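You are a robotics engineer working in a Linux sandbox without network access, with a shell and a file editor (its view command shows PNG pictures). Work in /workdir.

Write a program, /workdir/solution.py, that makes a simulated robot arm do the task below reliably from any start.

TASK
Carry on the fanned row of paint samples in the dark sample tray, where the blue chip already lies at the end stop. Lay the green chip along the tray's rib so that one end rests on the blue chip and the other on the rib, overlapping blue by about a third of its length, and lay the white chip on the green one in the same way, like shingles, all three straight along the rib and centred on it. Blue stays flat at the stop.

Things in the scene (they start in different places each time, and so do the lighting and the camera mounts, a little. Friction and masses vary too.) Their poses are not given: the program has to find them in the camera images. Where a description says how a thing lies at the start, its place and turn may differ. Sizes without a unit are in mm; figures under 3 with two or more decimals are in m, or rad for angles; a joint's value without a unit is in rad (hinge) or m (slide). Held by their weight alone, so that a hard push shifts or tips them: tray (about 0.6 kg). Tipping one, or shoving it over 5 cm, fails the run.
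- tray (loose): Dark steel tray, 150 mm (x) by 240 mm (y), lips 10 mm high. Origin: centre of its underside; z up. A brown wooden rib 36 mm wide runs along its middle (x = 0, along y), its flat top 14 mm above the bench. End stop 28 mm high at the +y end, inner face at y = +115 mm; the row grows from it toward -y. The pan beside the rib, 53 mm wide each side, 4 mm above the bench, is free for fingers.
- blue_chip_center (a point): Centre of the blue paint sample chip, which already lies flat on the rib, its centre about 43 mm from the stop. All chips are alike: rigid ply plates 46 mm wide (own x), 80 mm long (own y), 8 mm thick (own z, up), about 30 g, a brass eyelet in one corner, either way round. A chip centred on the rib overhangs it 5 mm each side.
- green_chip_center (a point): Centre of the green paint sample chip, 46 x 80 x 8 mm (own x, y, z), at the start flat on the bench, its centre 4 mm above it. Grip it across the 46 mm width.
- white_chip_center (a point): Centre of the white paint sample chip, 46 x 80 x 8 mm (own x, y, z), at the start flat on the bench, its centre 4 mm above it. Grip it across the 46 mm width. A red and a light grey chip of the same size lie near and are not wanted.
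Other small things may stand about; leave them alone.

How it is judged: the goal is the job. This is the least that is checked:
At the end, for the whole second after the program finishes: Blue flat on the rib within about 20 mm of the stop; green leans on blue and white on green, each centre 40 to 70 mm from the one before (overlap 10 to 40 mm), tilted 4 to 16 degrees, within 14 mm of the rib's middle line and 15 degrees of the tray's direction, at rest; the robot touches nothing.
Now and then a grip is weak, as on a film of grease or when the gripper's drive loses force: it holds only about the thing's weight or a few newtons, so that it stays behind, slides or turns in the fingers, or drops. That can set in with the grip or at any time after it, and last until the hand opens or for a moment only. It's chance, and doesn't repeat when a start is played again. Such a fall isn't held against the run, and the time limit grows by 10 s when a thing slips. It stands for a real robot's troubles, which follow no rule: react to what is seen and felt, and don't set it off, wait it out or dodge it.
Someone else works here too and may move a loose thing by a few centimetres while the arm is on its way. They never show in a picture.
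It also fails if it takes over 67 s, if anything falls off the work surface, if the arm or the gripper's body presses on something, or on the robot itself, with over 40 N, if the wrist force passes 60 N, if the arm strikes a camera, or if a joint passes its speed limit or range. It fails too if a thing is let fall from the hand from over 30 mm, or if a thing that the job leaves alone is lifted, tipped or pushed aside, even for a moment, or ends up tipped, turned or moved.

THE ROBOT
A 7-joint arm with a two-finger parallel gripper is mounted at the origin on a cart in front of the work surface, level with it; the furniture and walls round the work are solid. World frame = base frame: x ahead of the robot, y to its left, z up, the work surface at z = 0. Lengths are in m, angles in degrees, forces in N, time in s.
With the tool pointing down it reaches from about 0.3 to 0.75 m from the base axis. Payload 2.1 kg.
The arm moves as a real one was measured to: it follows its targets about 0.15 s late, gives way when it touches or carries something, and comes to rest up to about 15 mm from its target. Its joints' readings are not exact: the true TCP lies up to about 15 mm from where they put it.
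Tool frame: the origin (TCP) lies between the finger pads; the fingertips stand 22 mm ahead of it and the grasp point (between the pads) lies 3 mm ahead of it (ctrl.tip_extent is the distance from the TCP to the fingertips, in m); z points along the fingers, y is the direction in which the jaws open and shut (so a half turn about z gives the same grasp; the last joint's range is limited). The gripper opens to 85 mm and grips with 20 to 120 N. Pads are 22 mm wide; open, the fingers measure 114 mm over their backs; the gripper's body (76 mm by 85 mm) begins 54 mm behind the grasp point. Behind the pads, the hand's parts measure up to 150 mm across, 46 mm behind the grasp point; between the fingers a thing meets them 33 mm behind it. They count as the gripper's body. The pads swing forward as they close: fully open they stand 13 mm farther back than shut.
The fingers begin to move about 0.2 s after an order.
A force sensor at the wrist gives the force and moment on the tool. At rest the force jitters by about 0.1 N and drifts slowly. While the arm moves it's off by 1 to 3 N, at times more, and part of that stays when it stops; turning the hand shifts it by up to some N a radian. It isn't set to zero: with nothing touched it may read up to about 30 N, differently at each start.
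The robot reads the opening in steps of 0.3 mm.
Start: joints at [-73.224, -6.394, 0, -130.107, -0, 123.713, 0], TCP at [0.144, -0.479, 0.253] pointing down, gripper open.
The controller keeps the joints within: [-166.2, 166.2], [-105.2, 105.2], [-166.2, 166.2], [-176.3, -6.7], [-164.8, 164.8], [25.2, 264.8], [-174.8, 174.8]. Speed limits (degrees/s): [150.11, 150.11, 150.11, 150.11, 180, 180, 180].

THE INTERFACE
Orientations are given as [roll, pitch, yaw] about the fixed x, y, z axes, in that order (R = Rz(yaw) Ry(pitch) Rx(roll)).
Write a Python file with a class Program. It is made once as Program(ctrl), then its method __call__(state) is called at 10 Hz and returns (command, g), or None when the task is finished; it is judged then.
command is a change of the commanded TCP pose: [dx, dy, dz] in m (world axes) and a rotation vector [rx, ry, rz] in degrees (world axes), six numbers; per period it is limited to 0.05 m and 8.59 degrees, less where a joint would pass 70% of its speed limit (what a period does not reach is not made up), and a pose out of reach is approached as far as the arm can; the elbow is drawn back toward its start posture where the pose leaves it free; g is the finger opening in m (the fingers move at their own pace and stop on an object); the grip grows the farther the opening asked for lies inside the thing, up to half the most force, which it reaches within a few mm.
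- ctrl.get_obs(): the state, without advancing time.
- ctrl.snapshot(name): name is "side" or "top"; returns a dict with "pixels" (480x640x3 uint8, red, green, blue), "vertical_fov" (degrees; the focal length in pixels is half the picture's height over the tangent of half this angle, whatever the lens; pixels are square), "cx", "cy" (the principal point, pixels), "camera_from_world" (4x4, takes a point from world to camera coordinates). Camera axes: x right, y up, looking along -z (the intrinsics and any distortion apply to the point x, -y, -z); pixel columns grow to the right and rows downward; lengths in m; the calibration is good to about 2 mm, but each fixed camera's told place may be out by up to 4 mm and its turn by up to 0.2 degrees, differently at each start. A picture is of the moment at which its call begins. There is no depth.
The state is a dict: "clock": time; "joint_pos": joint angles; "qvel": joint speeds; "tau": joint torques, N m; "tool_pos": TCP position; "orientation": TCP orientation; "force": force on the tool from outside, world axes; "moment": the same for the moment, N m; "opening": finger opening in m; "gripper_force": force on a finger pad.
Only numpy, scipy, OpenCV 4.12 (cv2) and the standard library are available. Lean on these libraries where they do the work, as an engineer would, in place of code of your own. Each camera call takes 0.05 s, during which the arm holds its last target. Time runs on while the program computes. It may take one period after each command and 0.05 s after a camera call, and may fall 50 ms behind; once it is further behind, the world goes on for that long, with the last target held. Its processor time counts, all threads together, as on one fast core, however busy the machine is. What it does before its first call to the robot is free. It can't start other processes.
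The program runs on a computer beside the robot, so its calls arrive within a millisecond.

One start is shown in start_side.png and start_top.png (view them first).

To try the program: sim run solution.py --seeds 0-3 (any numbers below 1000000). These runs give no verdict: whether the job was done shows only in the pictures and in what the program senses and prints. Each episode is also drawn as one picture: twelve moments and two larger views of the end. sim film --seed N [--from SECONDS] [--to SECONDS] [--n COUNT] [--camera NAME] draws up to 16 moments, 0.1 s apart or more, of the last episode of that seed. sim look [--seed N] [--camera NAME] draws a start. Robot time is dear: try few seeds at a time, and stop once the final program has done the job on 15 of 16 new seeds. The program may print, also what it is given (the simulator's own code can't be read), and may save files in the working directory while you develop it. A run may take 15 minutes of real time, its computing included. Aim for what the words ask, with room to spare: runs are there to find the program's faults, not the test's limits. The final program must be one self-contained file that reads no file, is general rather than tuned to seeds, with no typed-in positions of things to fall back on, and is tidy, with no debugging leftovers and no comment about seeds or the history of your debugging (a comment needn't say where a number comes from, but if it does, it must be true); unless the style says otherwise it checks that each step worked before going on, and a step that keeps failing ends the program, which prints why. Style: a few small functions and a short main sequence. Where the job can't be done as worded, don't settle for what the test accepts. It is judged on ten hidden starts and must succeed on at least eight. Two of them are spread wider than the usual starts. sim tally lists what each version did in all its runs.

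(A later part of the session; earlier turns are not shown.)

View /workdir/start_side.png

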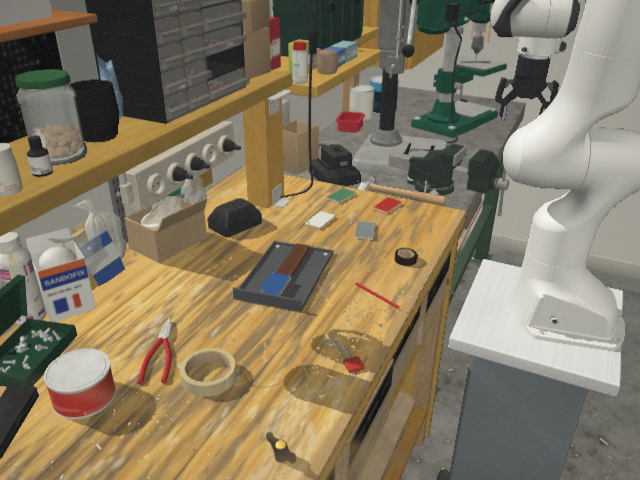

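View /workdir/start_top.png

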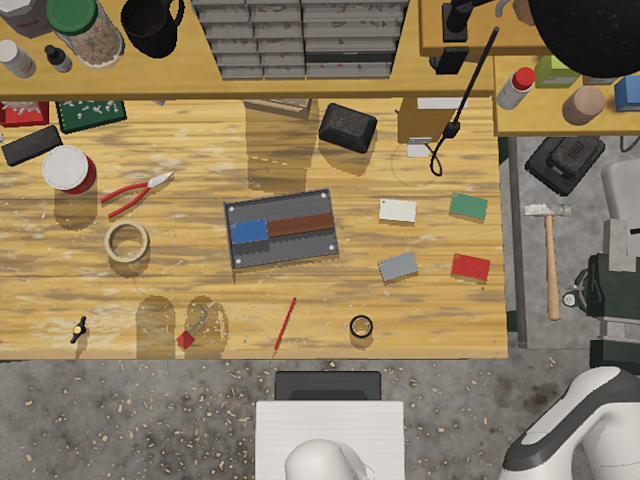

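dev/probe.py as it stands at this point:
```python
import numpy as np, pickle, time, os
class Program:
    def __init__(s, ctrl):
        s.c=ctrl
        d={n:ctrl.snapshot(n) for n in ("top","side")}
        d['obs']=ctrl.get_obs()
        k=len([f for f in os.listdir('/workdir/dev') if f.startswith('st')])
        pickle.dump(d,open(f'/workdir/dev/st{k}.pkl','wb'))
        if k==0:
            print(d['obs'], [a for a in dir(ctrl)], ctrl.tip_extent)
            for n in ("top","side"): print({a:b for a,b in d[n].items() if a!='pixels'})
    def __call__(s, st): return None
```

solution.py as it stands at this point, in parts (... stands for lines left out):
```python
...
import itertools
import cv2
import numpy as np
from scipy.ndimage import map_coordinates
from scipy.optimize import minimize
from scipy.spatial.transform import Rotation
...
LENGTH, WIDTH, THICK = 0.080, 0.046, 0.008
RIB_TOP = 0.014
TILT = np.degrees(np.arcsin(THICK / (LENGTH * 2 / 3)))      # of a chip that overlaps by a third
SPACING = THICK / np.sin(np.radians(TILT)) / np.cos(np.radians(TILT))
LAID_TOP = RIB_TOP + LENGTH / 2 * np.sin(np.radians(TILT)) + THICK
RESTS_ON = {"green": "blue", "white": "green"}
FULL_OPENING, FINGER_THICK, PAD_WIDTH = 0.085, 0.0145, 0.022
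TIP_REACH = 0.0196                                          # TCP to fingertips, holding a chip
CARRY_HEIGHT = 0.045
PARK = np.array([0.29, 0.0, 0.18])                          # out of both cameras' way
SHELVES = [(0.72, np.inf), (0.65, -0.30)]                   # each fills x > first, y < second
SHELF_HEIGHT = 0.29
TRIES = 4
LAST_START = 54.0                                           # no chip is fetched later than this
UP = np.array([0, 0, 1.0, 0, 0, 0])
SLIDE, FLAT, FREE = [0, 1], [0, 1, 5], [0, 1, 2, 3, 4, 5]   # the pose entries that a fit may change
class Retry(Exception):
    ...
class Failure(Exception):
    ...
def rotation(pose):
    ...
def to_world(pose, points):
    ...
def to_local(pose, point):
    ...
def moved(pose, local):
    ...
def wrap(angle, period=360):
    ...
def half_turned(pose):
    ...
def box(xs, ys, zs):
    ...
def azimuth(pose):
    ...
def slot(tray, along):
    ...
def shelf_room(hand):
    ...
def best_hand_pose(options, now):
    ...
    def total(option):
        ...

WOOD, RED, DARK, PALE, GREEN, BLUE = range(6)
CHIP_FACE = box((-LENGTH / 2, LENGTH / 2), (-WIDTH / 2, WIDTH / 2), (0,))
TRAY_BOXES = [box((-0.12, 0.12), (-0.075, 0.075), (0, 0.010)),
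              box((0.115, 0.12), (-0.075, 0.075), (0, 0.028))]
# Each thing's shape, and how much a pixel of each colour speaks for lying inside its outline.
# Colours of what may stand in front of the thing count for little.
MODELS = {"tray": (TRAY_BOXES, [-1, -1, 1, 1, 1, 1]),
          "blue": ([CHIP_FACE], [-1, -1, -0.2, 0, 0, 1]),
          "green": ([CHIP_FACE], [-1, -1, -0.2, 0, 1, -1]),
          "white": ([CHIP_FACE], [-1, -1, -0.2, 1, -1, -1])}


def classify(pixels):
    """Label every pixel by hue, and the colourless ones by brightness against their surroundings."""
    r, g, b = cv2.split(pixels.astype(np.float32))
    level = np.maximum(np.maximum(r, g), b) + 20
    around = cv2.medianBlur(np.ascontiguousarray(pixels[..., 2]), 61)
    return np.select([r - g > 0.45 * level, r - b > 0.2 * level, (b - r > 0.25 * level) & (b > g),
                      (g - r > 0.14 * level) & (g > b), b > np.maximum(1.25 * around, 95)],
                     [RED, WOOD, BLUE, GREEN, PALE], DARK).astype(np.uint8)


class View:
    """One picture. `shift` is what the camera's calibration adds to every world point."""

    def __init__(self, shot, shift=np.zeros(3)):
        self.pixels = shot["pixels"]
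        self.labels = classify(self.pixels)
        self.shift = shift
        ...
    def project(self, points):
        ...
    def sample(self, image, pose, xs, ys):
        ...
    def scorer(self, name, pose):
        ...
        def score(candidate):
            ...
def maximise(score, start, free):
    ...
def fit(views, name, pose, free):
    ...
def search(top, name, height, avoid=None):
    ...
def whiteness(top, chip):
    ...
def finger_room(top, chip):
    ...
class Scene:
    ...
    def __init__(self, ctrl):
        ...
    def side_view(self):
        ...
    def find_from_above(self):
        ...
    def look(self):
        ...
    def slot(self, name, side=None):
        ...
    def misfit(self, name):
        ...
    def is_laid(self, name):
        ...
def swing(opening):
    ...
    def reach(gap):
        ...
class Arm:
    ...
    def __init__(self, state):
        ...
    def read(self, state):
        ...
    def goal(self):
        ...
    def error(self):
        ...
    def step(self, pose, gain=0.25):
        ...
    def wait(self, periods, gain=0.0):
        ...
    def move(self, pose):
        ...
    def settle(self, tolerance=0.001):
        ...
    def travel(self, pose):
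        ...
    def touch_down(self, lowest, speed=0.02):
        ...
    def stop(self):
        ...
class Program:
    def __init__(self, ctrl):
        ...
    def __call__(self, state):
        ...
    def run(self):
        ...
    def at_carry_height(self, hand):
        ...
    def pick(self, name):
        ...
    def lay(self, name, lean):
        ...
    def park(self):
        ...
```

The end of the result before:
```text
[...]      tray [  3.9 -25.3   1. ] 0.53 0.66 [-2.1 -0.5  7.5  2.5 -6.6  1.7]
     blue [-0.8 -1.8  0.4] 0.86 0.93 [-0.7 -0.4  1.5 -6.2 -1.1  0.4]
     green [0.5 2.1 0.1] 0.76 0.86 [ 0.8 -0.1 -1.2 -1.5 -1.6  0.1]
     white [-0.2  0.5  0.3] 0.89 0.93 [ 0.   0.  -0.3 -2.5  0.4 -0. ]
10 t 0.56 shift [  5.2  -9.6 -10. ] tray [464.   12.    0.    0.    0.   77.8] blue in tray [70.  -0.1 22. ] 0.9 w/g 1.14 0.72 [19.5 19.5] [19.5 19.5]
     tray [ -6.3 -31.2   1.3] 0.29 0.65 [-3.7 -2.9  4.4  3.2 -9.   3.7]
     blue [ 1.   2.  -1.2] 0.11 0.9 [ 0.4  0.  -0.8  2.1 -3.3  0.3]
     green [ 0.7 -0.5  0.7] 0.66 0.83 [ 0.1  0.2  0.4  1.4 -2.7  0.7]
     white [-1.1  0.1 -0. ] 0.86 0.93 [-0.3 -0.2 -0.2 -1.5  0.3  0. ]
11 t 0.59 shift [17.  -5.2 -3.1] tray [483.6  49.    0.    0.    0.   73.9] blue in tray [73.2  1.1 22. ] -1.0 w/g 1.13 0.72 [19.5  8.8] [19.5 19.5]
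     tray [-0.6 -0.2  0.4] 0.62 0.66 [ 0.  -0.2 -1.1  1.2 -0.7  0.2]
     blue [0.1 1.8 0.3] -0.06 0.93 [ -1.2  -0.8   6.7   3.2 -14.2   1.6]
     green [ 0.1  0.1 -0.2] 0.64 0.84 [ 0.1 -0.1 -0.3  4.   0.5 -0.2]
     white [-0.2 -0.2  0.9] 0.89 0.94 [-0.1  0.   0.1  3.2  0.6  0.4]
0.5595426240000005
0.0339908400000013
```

```bash
cd /workdir; cat > dev/vis.py <<'E'
import sys,pickle,time; sys.path.insert(0,'/workdir')
from solution import *
np.set_printoptions(precision=1,suppress=True,linewidth=200)
U=np.array([1e3]*3+[1]*3)
PAL=np.uint8([[60,150,200],[0,0,255],[50,50,50],[255,255,255],[0,200,0],[255,80,0]])
class C:
    def __init__(s,d): s.d=d
    def snapshot(s,n): return s.d[n]
def crop(view,centre,items=(),w=150,h=100,k=3,labels=True,text=''):
    u=np.round(view.project(np.asarray(centre)[:3])).astype(int); x0=int(np.clip(u[0]-w//2,0,640-w)); y0=int(np.clip(u[1]-h//2,0,480-h)); out=[]
    for j,im in enumerate((view.pixels[...,::-1],PAL[view.labels])[:1+labels]):
        im=cv2.resize(im[y0:y0+h,x0:x0+w],None,fx=k,fy=k,interpolation=cv2.INTER_NEAREST)
        if j==1 or not labels:
          for n,p in items:
            for b in MODELS[n][0]:
                q=(view.project(to_world(p,b))-[x0,y0]+.5)*k-.5
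                cv2.polylines(im,[cv2.convexHull((q*16).astype(np.int32))],True,(255,0,255),1,cv2.LINE_AA,4)
        if j==0: cv2.putText(im,text,(3,14),0,.5,(0,0,255),2)
        out.append(im)
    return np.hstack(out)
def sheet(ims,n,f='/workdir/dev/m.png'):
    ims=ims+[ims[0]*0]*(-len(ims)%n); cv2.imwrite(f,np.vstack([np.hstack(ims[i:i+n]) for i in range(0,len(ims),n)]))
E
cat > dev/t2.py <<'E'
from vis import *
ims=[]
for k in (0,3,4,6,8,9,10,11):
    d=pickle.load(open(f'/workdir/dev/st{k}.pkl','rb')); s=Scene(C(d)); v=s.side_view()
    ims.append(crop(v,s.poses['tray'],[('tray',s.tray_from_side),('blue',s.poses['blue'])],text=str(k)))
    print(k,[v.sample(v.pixels,p,np.array([-.01,0,.01]),np.array([y-.003,y])).mean((0,1)) for p,y in ((s.poses['blue'],0),(s.poses['tray'],.04))])
sheet(ims,2)
E
cd dev; python3 t2.py
```

View /workdir/dev/m.png

```text
0 [array([ 65.7, 106.5, 167.7]), array([ 96.5,  99.3, 101. ])]
3 [array([ 64.5, 101.8, 161.8]), array([ 96.7, 100.2, 104.8])]
4 [array([ 83.5, 118. , 169.7]), array([103.3, 103.8,  96.5])]
6 [array([ 58.8,  94.8, 151. ]), array([91.8, 91.7, 97.7])]
8 [array([ 88.7, 111.7, 155.7]), array([111.5, 104.7,  95.3])]
9 [array([ 91.2, 120.2, 178.8]), array([115.3, 110.5, 109.3])]
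10 [array([115.5, 124. , 156.5]), array([123.3, 115.5, 103.3])]
11 [array([73. , 78. , 97.7]), array([98.8, 93.8, 89.5])]
```

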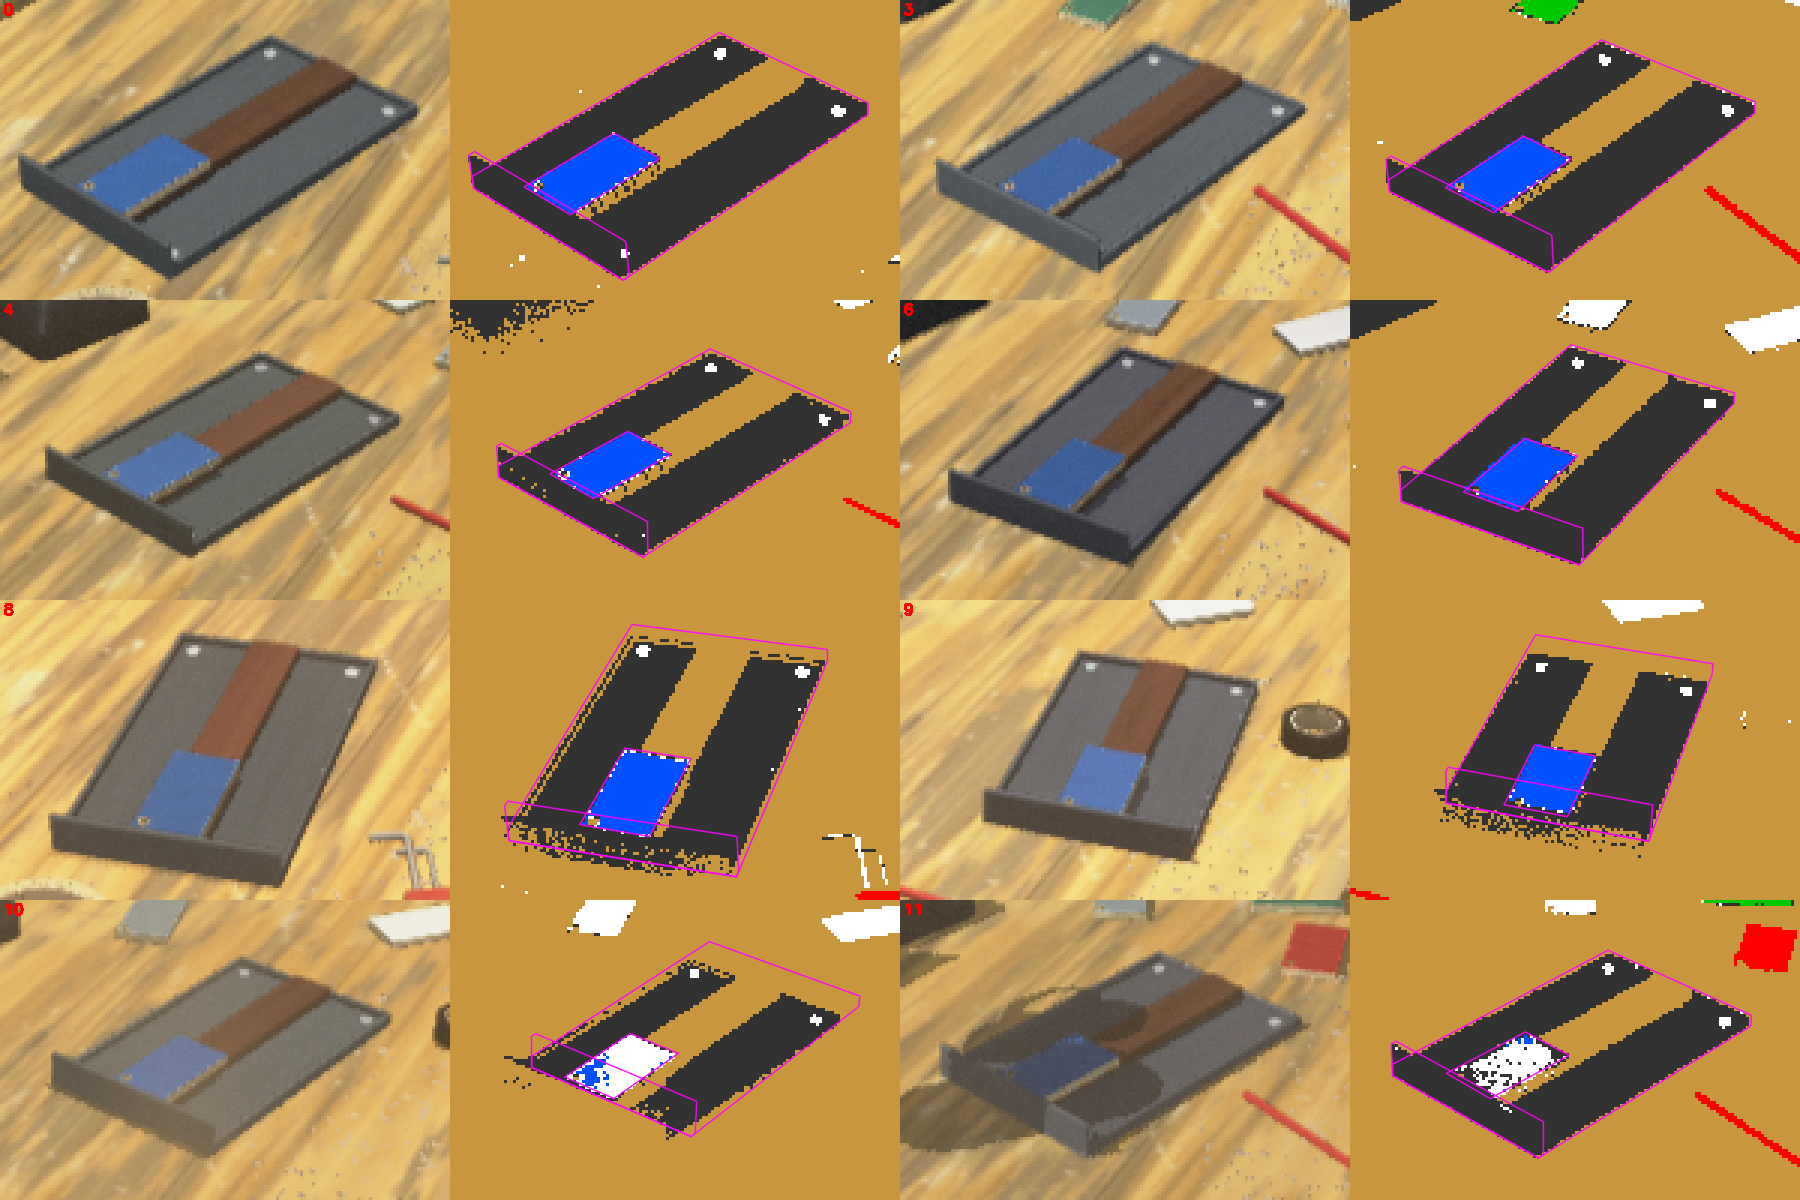

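```bash
cd /workdir/dev; cat > t3.py <<'E'
from vis import *
ims=[pickle.load(open(f'st{k}.pkl','rb'))[c]['pixels'][...,::-1] for k,c in ((10,'side'),(0,'side'),(9,'side'),(10,'top'),(6,'top'),(0,'top'))]
sheet(ims,3)
for k in range(12):
  d=pickle.load(open(f'st{k}.pkl','rb'))
  for c in('top','side'):
    im=cv2.blur(d[c]['pixels'].astype(np.float32),(3,3)); r=[]
    for s in (15,30,60):
        b=cv2.GaussianBlur(im,None,s); ok=b[...,0]>130
        r.append(np.percentile((im[...,0]/b[...,0])[ok],.3)*100)
    print(k,c,np.array(r),np.percentile(im.reshape(-1,3),.2,axis=0),end=' | ')
  print()
E
python3 t3.py
```

View /workdir/dev/m.png

```text
0 top [25.2 19.5 17.3] [18.2 17.9 18.3] | 0 side [28.9 21.  19.2] [19.7 20.1 20. ] | 
1 top [22.1 16.1 12.4] [15.1 14.9 15.1] | 1 side [26.5 20.3 19.6] [19.9 19.9 20. ] | 
2 top [23.6 18.  16.7] [16.8 16.3 17. ] | 2 side [27.3 19.2 17.5] [18.4 18.2 18.4] | 
3 top [22.4 17.2 14.3] [12.9 12.3 12.4] | 3 side [27.1 19.6 17.9] [18.4 18.8 19. ] | 
4 top [22.  16.4 15.9] [9.2 9.1 9.7] | 4 side [40.2 37.9 35.2] [21.8 21.1 19.7] | 
5 top [22.9 15.5 15.4] [9.1 8.9 9.3] | 5 side [20.7 15.9 15.5] [16.9 16.9 16.6] | 
6 top [41.9 27.2 22.7] [11.3 10.6 10.6] | 6 side [25.8 16.5 15.6] [16.1 16.2 16.2] | 
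7 top [22.7 15.9 14.9] [9.4 9.2 9.8] | 7 side [24.  18.9 16.3] [17.  17.3 17.3] | 
8 top [21.4 16.9 16.6] [10.   9.6  9.9] | 8 side [38.5 30.5 25.3] [31.  32.  28.3] | 
9 top [20.2 16.2 15.7] [11.  10.7 11.1] | 9 side [43.2 41.1 32.7] [31.9 29.9 26.9] | 
10 top [27.1 20.1 19.1] [18.7 17.9 18.4] | 10 side [48.8 45.  38.9] [25.6 25.  24. ] | 
11 top [22.3 16.4 13.8] [14.3 14.  14.7] | 11 side [32.5 25.1 19.9] [26.3 26.8 25.4] |
```

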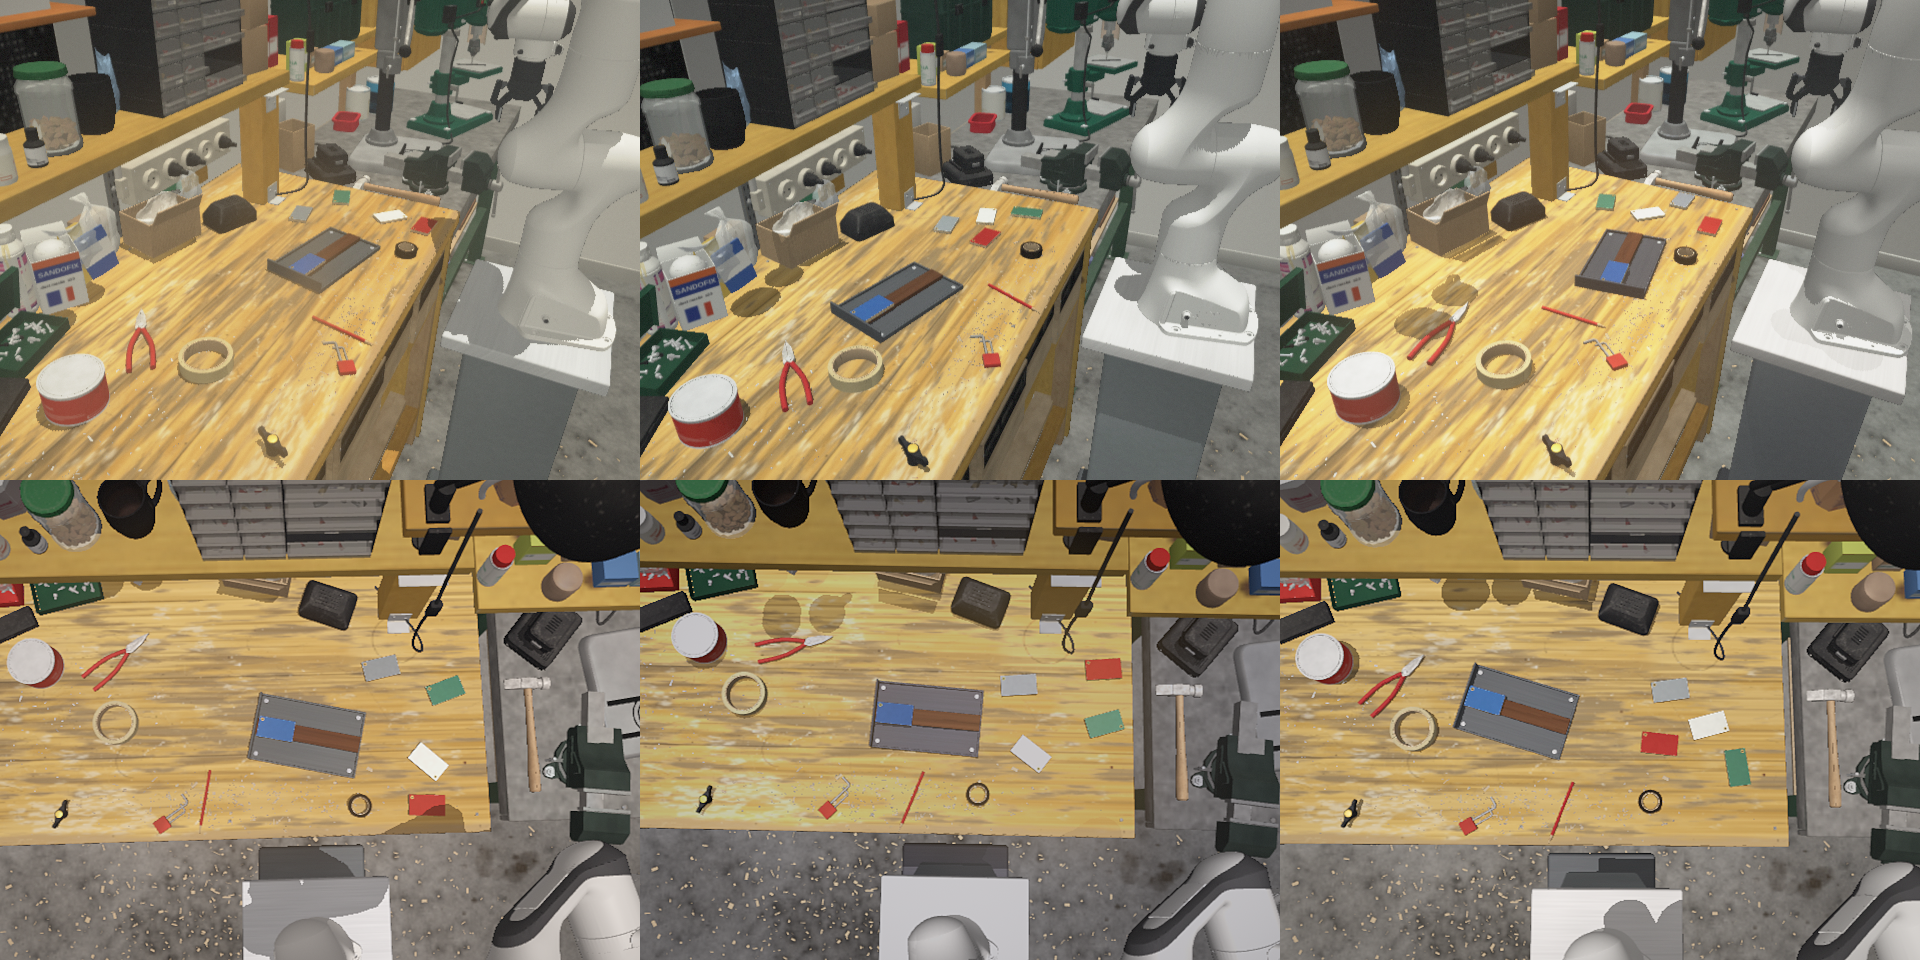

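```bash
cd /workdir/dev; cat > t3.py <<'E'
from vis import *
def dehaze(px,s,gam):
    lin=(px/255.).astype(np.float32)**gam
    veil=cv2.resize(cv2.GaussianBlur(cv2.resize(lin,None,fx=1/8,fy=1/8,interpolation=cv2.INTER_AREA),None,s/8),(640,480))
    ratio=cv2.blur(lin[...,0],(3,3))/veil[...,0]
    a=max(np.percentile(ratio[veil[...,0]>.5**gam],.3)-.16**gam,0)
    return (np.clip((lin-a*veil)/(1-a),0,1)**(1/gam)*255).astype(np.uint8),a
ims=[]
for k,c in ((10,'side'),(9,'side'),(11,'side'),(6,'top'),(0,'side')):
    px=pickle.load(open(f'st{k}.pkl','rb'))[c]['pixels']
    for s,g in ((25,2.2),(50,2.2),(100,2.2),(25,1),(50,1)):
        im,a=dehaze(px,s,g); im=cv2.resize(im[130:350,190:450,::-1],None,fx=1.5,fy=1.5); cv2.putText(im,f'{s} {g} {a:.2f}',(3,14),0,.6,(0,0,255),2); ims.append(im)
sheet(ims,5)
E
python3 t3.py
```

View /workdir/dev/m.png

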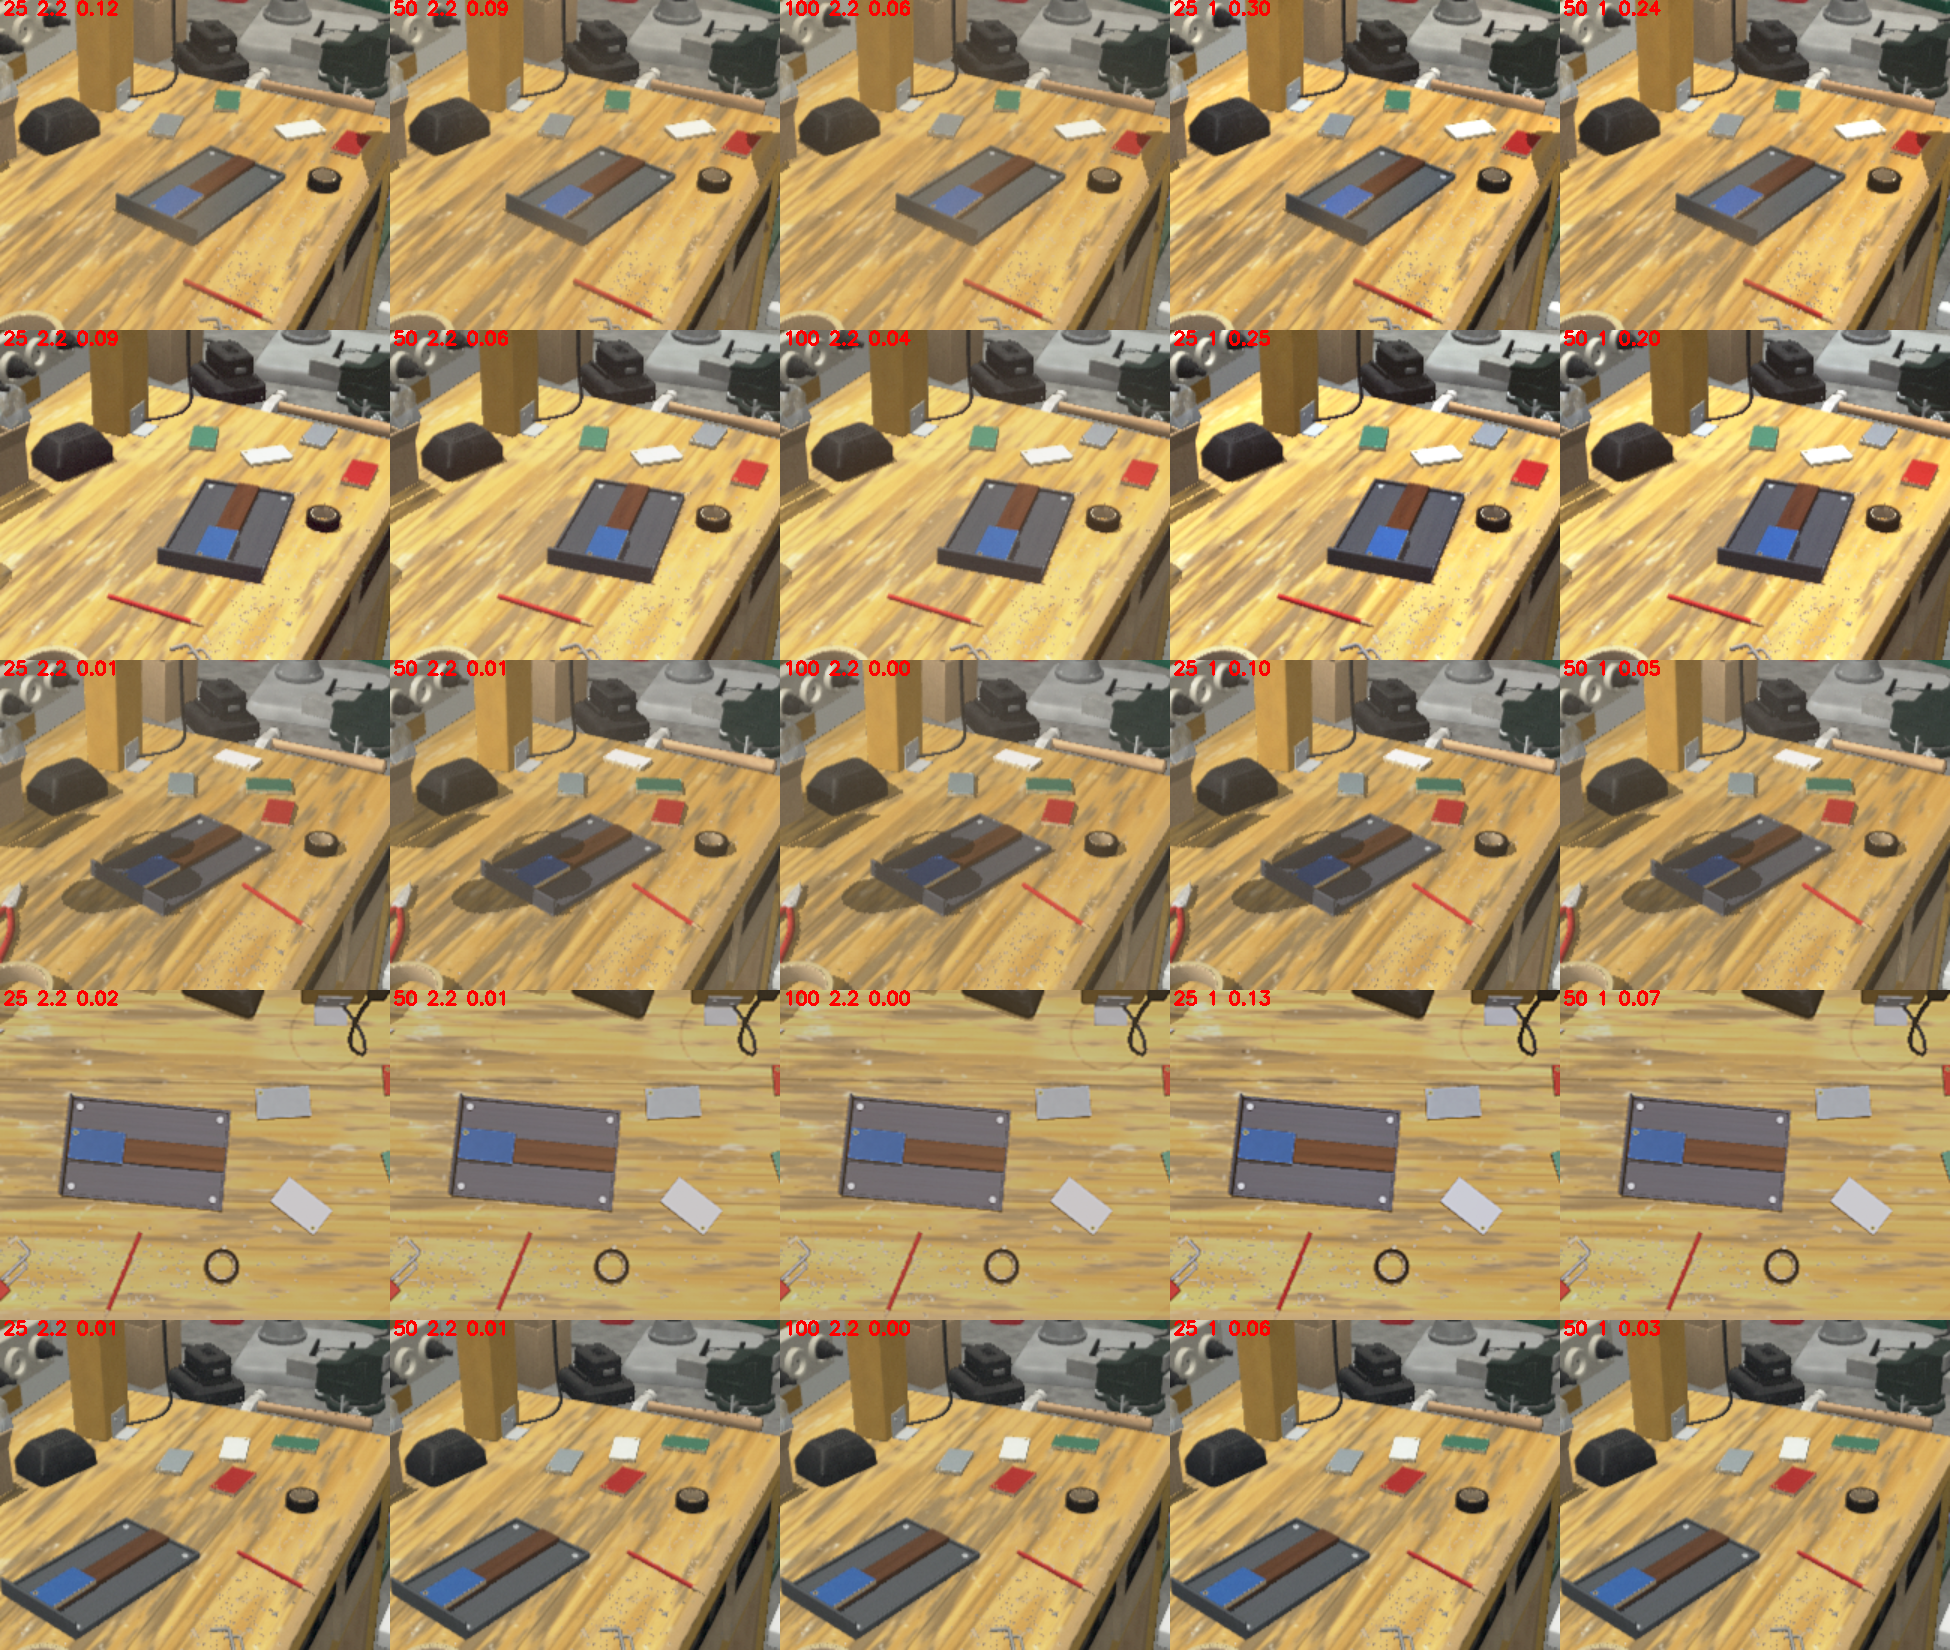

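```bash
cd /workdir; python3 - <<'E'
s=open('solution.py').read()
a=s.index('    return np.select([r - g'); b=s.index('class View')
s=s[:a]+'''    greenness = (g - 0.65 * r - 0.35 * b) / level       # blind to grey and to glare from the bench
    return np.select([(greenness < -0.12) & (r - b > 0.2 * level), r - b > 0.1 * r + 28,
                      (b - r > 0.17 * level) & (b > g), (greenness > 0.1) & (g > r),
                      b > np.maximum(1.25 * around, 95)],
                     [RED, WOOD, BLUE, GREEN, PALE], DARK).astype(np.uint8)


'''+s[b:]
s=s.replace('(TRAY_BOXES, [-1, -1, 1, 1, 1, 1])','(TRAY_BOXES, [-1, 1, 1, 0, 1, 1])')
open('solution.py','w').write(s)
E
cd dev; python3 t1.py | grep -v -e green -e white;  python3 t2.py >/dev/null
cat > rec.py <<'E'
"""Development wrapper: records states, pictures and fits."""
import sys,pickle,os,time
sys.path.insert(0,'/workdir')
import numpy as np, solution as S
class Ctrl:
    def __init__(s,c,p): s.c=c; s.p=p
    def get_obs(s): return s.c.get_obs()
    def snapshot(s,n):
        d=s.c.snapshot(n); d['_i']=len(s.p.shots); s.p.shots.append((n,d)); return d
class Program(S.Program):
    def __init__(s,c):
        s.shots=[]; s.log=[]; s.fits=[]
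        super().__init__(Ctrl(c,s))
        if not hasattr(S,'_fit'): S._fit=S.fit; S._vi=S.View.__init__
        def vi(v,shot,*a): S._vi(v,shot,*a); v.i=shot['_i']
        def fit(views,name,pose,free):
            r=S._fit(views,name,pose,free); s.fits.append(dict(t=s.arm.state['clock'],views=[(v.i,v.shift) for v in views],name=name,start=pose,free=free,pose=r[0],match=r[1],where=sys._getframe(1).f_code.co_name,hand=s.arm.pose,offset=s.offset.copy())); return r
        S.fit=fit; S.View.__init__=vi
    def hook(s,st,r): return r
    def __call__(s,st):
        try: r=s.hook(st,super().__call__(st))
        except Exception: s.save(); raise
        g=s.steps; ph=[]
        while g is not None and g.gi_frame is not None: ph.append(g.gi_code.co_name); g=g.gi_yieldfrom
        s.log.append(dict(st,pose=s.arm.pose,goal=s.arm.goal,trim=s.arm.trim.copy(),ph='/'.join(ph[1:-1]),g=s.arm.grip))
        if r is None or st['clock']>66.5: s.save()
        return r
    def save(s):
        if not hasattr(s,'f'):
            s.f='/workdir/dev/r%d.pkl'%time.time_ns(); print(s.f[13:], 'offset',(s.offset[:3]*1e3).round(1))
        pickle.dump((s.log,s.shots,s.fits),open(s.f,'wb'))
E
cd ..; sim run dev/rec.py --seeds 0-1
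```

View /workdir/dev/m.png

```text
0 t 0.63 shift [-2.9 -0.8 -9.1] tray [531.5 198.3   0.    0.    0.   73.2] blue in tray [73.7 -1.7 22. ] 0.5 w/g 1.12 0.80 [19.5 19.5] [19.5 12.8]
     tray [ 0.6 -0.9  0.5] 0.75 0.9 [ 0.1  0.1  0.3  0.5 -0.5  0.3]
     blue [ 0.2 -0.6  0.3] 0.93 0.95 [-0.2  0.   0.8 -5.7  0.7 -0. ]
1 t 0.53 shift [ 2.  -6.7 -0.2] tray [513.   93.5   0.    0.    0.  105.5] blue in tray [70.8  0.4 22. ] -0.5 w/g 1.12 0.73 [17.8 19.5] [ 8.8 15.8]
     tray [-0.2 -0.1 -0. ] 0.84 0.94 [-0.   0.  -0.4  0.1 -0.6  0.1]
     blue [ 0.6 -0.7  0.3] 0.9 0.93 [-0.   0.   0.7 -4.3  0.9 -0. ]
2 t 0.61 shift [-0.1  1.1  2.2] tray [443.   50.2   0.    0.    0.   92.6] blue in tray [71.2  1.5 22. ] -0.7 w/g 1.14 0.76 [19.5 17.8] [19.5  8. ]
     tray [ 0.9 -1.4  0.3] 0.86 0.95 [ 0.1  0.1  0.6  0.4 -0.6  0.2]
     blue [0.3 0.1 0. ] 0.93 0.94 [-0.1  0.3  0.3 -6.2  1.5 -0.1]
3 t 0.59 shift [ 4.1 -1.  -8. ] tray [494.3 113.6   0.    0.    0.   76. ] blue in tray [72.7 -0.6 22. ] -1.1 w/g 1.10 0.79 [19.5 19.5] [19.5 19.5]
     tray [-0.  -1.   0.5] 0.8 0.96 [-0.2 -0.1  0.3  0.3 -0.7  0.3]
     blue [ 0.1 -1.   0.6] 0.92 0.94 [-0.3 -0.1  0.9 -6.1  0.8  0.1]
4 t 0.61 shift [ 8.6 -5.  -7.8] tray [536.9  68.7   0.    0.    0.   75.4] blue in tray [71.1 -0.5 22. ] -0.9 w/g 1.01 0.85 [19.5 18.8] [19.5 19.5]
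     tray [-0.5 -1.9  0.6] 0.72 0.94 [-0.3 -0.3  0.   0.6 -1.   0.4]
     blue [-0.5 -0.5  0.6] 0.91 0.95 [-0.1  0.   0.4 -5.3  1.1 -0.1]
5 t 0.6 shift [ 1.6 -1.  -1.5] tray [497.9 247.6   0.    0.    0.   82.4] blue in tray [71.2  2.1 22. ] -1.0 w/g 1.01 0.80 [19.5 18.8] [19.5 19.5]
     tray [-0.2 -1.5  0.4] 0.89 0.93 [-0.5 -0.5  0.2  0.6 -0.8  0.6]
     blue [0.1 0.4 0.5] 0.95 0.95 [ 0.1  0.2 -0.  -5.7  1.3 -0.1]
6 t 0.55 shift [-1.4  2.7 -0.1] tray [494.8  68.    0.    0.    0.   86.3] blue in tray [72.2 -2.4 22. ] -0.6 w/g 1.01 0.84 [19.5 19.5] [19.5  8. ]
     tray [ 1.  -2.2 -0.3] 0.78 0.67 [ 0.1  0.3  1.   0.1 -1.   0.1]
     blue [ 1.8 -1.7 -0.3] 0.93 0.93 [-0.   0.1  1.8 -7.3  1.4 -0.5]
7 t 0.57 shift [ 0.6 -1.2 -1.5] tray [460.8 155.5   0.    0.    0.   80.6] blue in tray [73.5  0.6 22. ] 0.8 w/g 1.02 0.75 [19.5 19.5] [19.5 19.5]
     tray [ 0.2 -0.3  0.4] 0.81 0.95 [ 0.3  0.  -0.6  0.1 -0.6  0.4]
     blue [-0.3 -0.2  0.3] 0.93 0.95 [-0.2 -0.1  0.3 -6.2  0.9 -0.2]
8 t 0.49 shift [ 0.2 -5.   3.2] tray [506.3 249.9   0.    0.    0.   99.9] blue in tray [71.5 -1.6 22. ] -0.5 w/g 1.01 0.80 [19.5 17.8] [18.8 19.5]
     tray [-0.2 -0.9  0.3] 0.86 0.94 [ 0.   0.  -0.9  0.8 -1.1  0.3]
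     blue [-0.5  0.9  0.2] 0.89 0.94 [-0.1  0.1 -0.3 -5.2 -0.3  0.2]
9 t 0.54 shift [  0.5  -1.7 -11.5] tray [443.6  18.9   0.    0.    0.   99.1] blue in tray [73.1 -1.  22. ] 1.1 w/g 1.01 0.77 [19.5 19.5] [ 8.  19.5]
     tray [-0.  -3.1  0.5] 0.79 0.95 [-0.5  0.   0.4  0.4 -1.3  0.7]
     blue [-0.3 -2.8  0.4] 0.87 0.95 [-0.9 -0.3  2.1 -5.9 -0.7  0.2]
10 t 0.58 shift [ 2.6 -2.  -5.8] tray [464.1  11.9   0.    0.    0.   77.9] blue in tray [69.9 -0.1 22. ] 0.9 w/g 1.14 0.72 [19.5 19.5] [19.5 19.5]
     tray [-0.3 -2.4  0.7] 0.63 0.93 [-0.1  0.1 -0.   1.4 -1.4  0.5]
     blue [ 0.3  0.6 -0.6] 0.82 0.93 [-0.   0.1  0.3 -2.4 -0.7  0.2]
11 t 0.53 shift [15.1 -2.4 -1.4] tray [483.5  49.1   0.    0.    0.   73.8] blue in tray [73.3  0.9 22. ] -0.4 w/g 1.13 0.72 [19.5  8.8] [19.5 19.5]
     tray [-0.3  0.2  0.5] 0.73 0.87 [ 0.   0.1 -0.5  0.2 -0.5  0.4]
     blue [-1.  -0.7  0.2] 0.78 0.94 [-0.4 -0.3  0.5 -3.2 -1.6  0.5]
0.5144671629999991
0.02320685599999983
seed 0: ran (47.6 s, 0.9 s of it while the program computed)
  peaks (forces smoothed over 0.04 s; joint_speed as a share of its limit): {'wrist_N': 11.57, 'joint_speed': 0.54}
  printed:
    green is off by [-5.3  4.3  1.1 -1.1] (along, across, up, turn)
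    white is off by [-4.7  0.8  0.6 -2.4] (along, across, up, turn)
    Done
    r1799215786494123980.pkl offset [0.  0.  5.8]
seed 1: ran (63.37 s, 1.52 s of it while the program computed)
  peaks (forces smoothed over 0.04 s; joint_speed as a share of its limit): {'wrist_N': 10.25, 'joint_speed': 0.58}
  printed:
    green is off by [ 1.9  4.9  0.3 -2.1] (along, across, up, turn)
    white: it slipped out of the fingers
    white is off by [-257.1   85.    18.8  -49. ] (along, across, up, turn)
    white: it slipped out of the fingers
    white is off by [-256.9   84.8   18.7  -48.9] (along, across, up, turn)
    white: it slipped out of the fingers
    white is off by [-256.6   84.6   18.7  -49. ] (along, across, up, turn)
    white: it slipped out of the fingers
    white is off by [-256.2   84.7   18.6  -48.5] (along, across, up, turn)
    Stopped: white is not in place after 4 tries
    r1799215815905147063.pkl offset [ 0.   0.  11.8]
seed 0 drawn, picture: /workdir/pics/film_15_0.png
seed 1 drawn, picture: /workdir/pics/film_15_1.png
2 run
```

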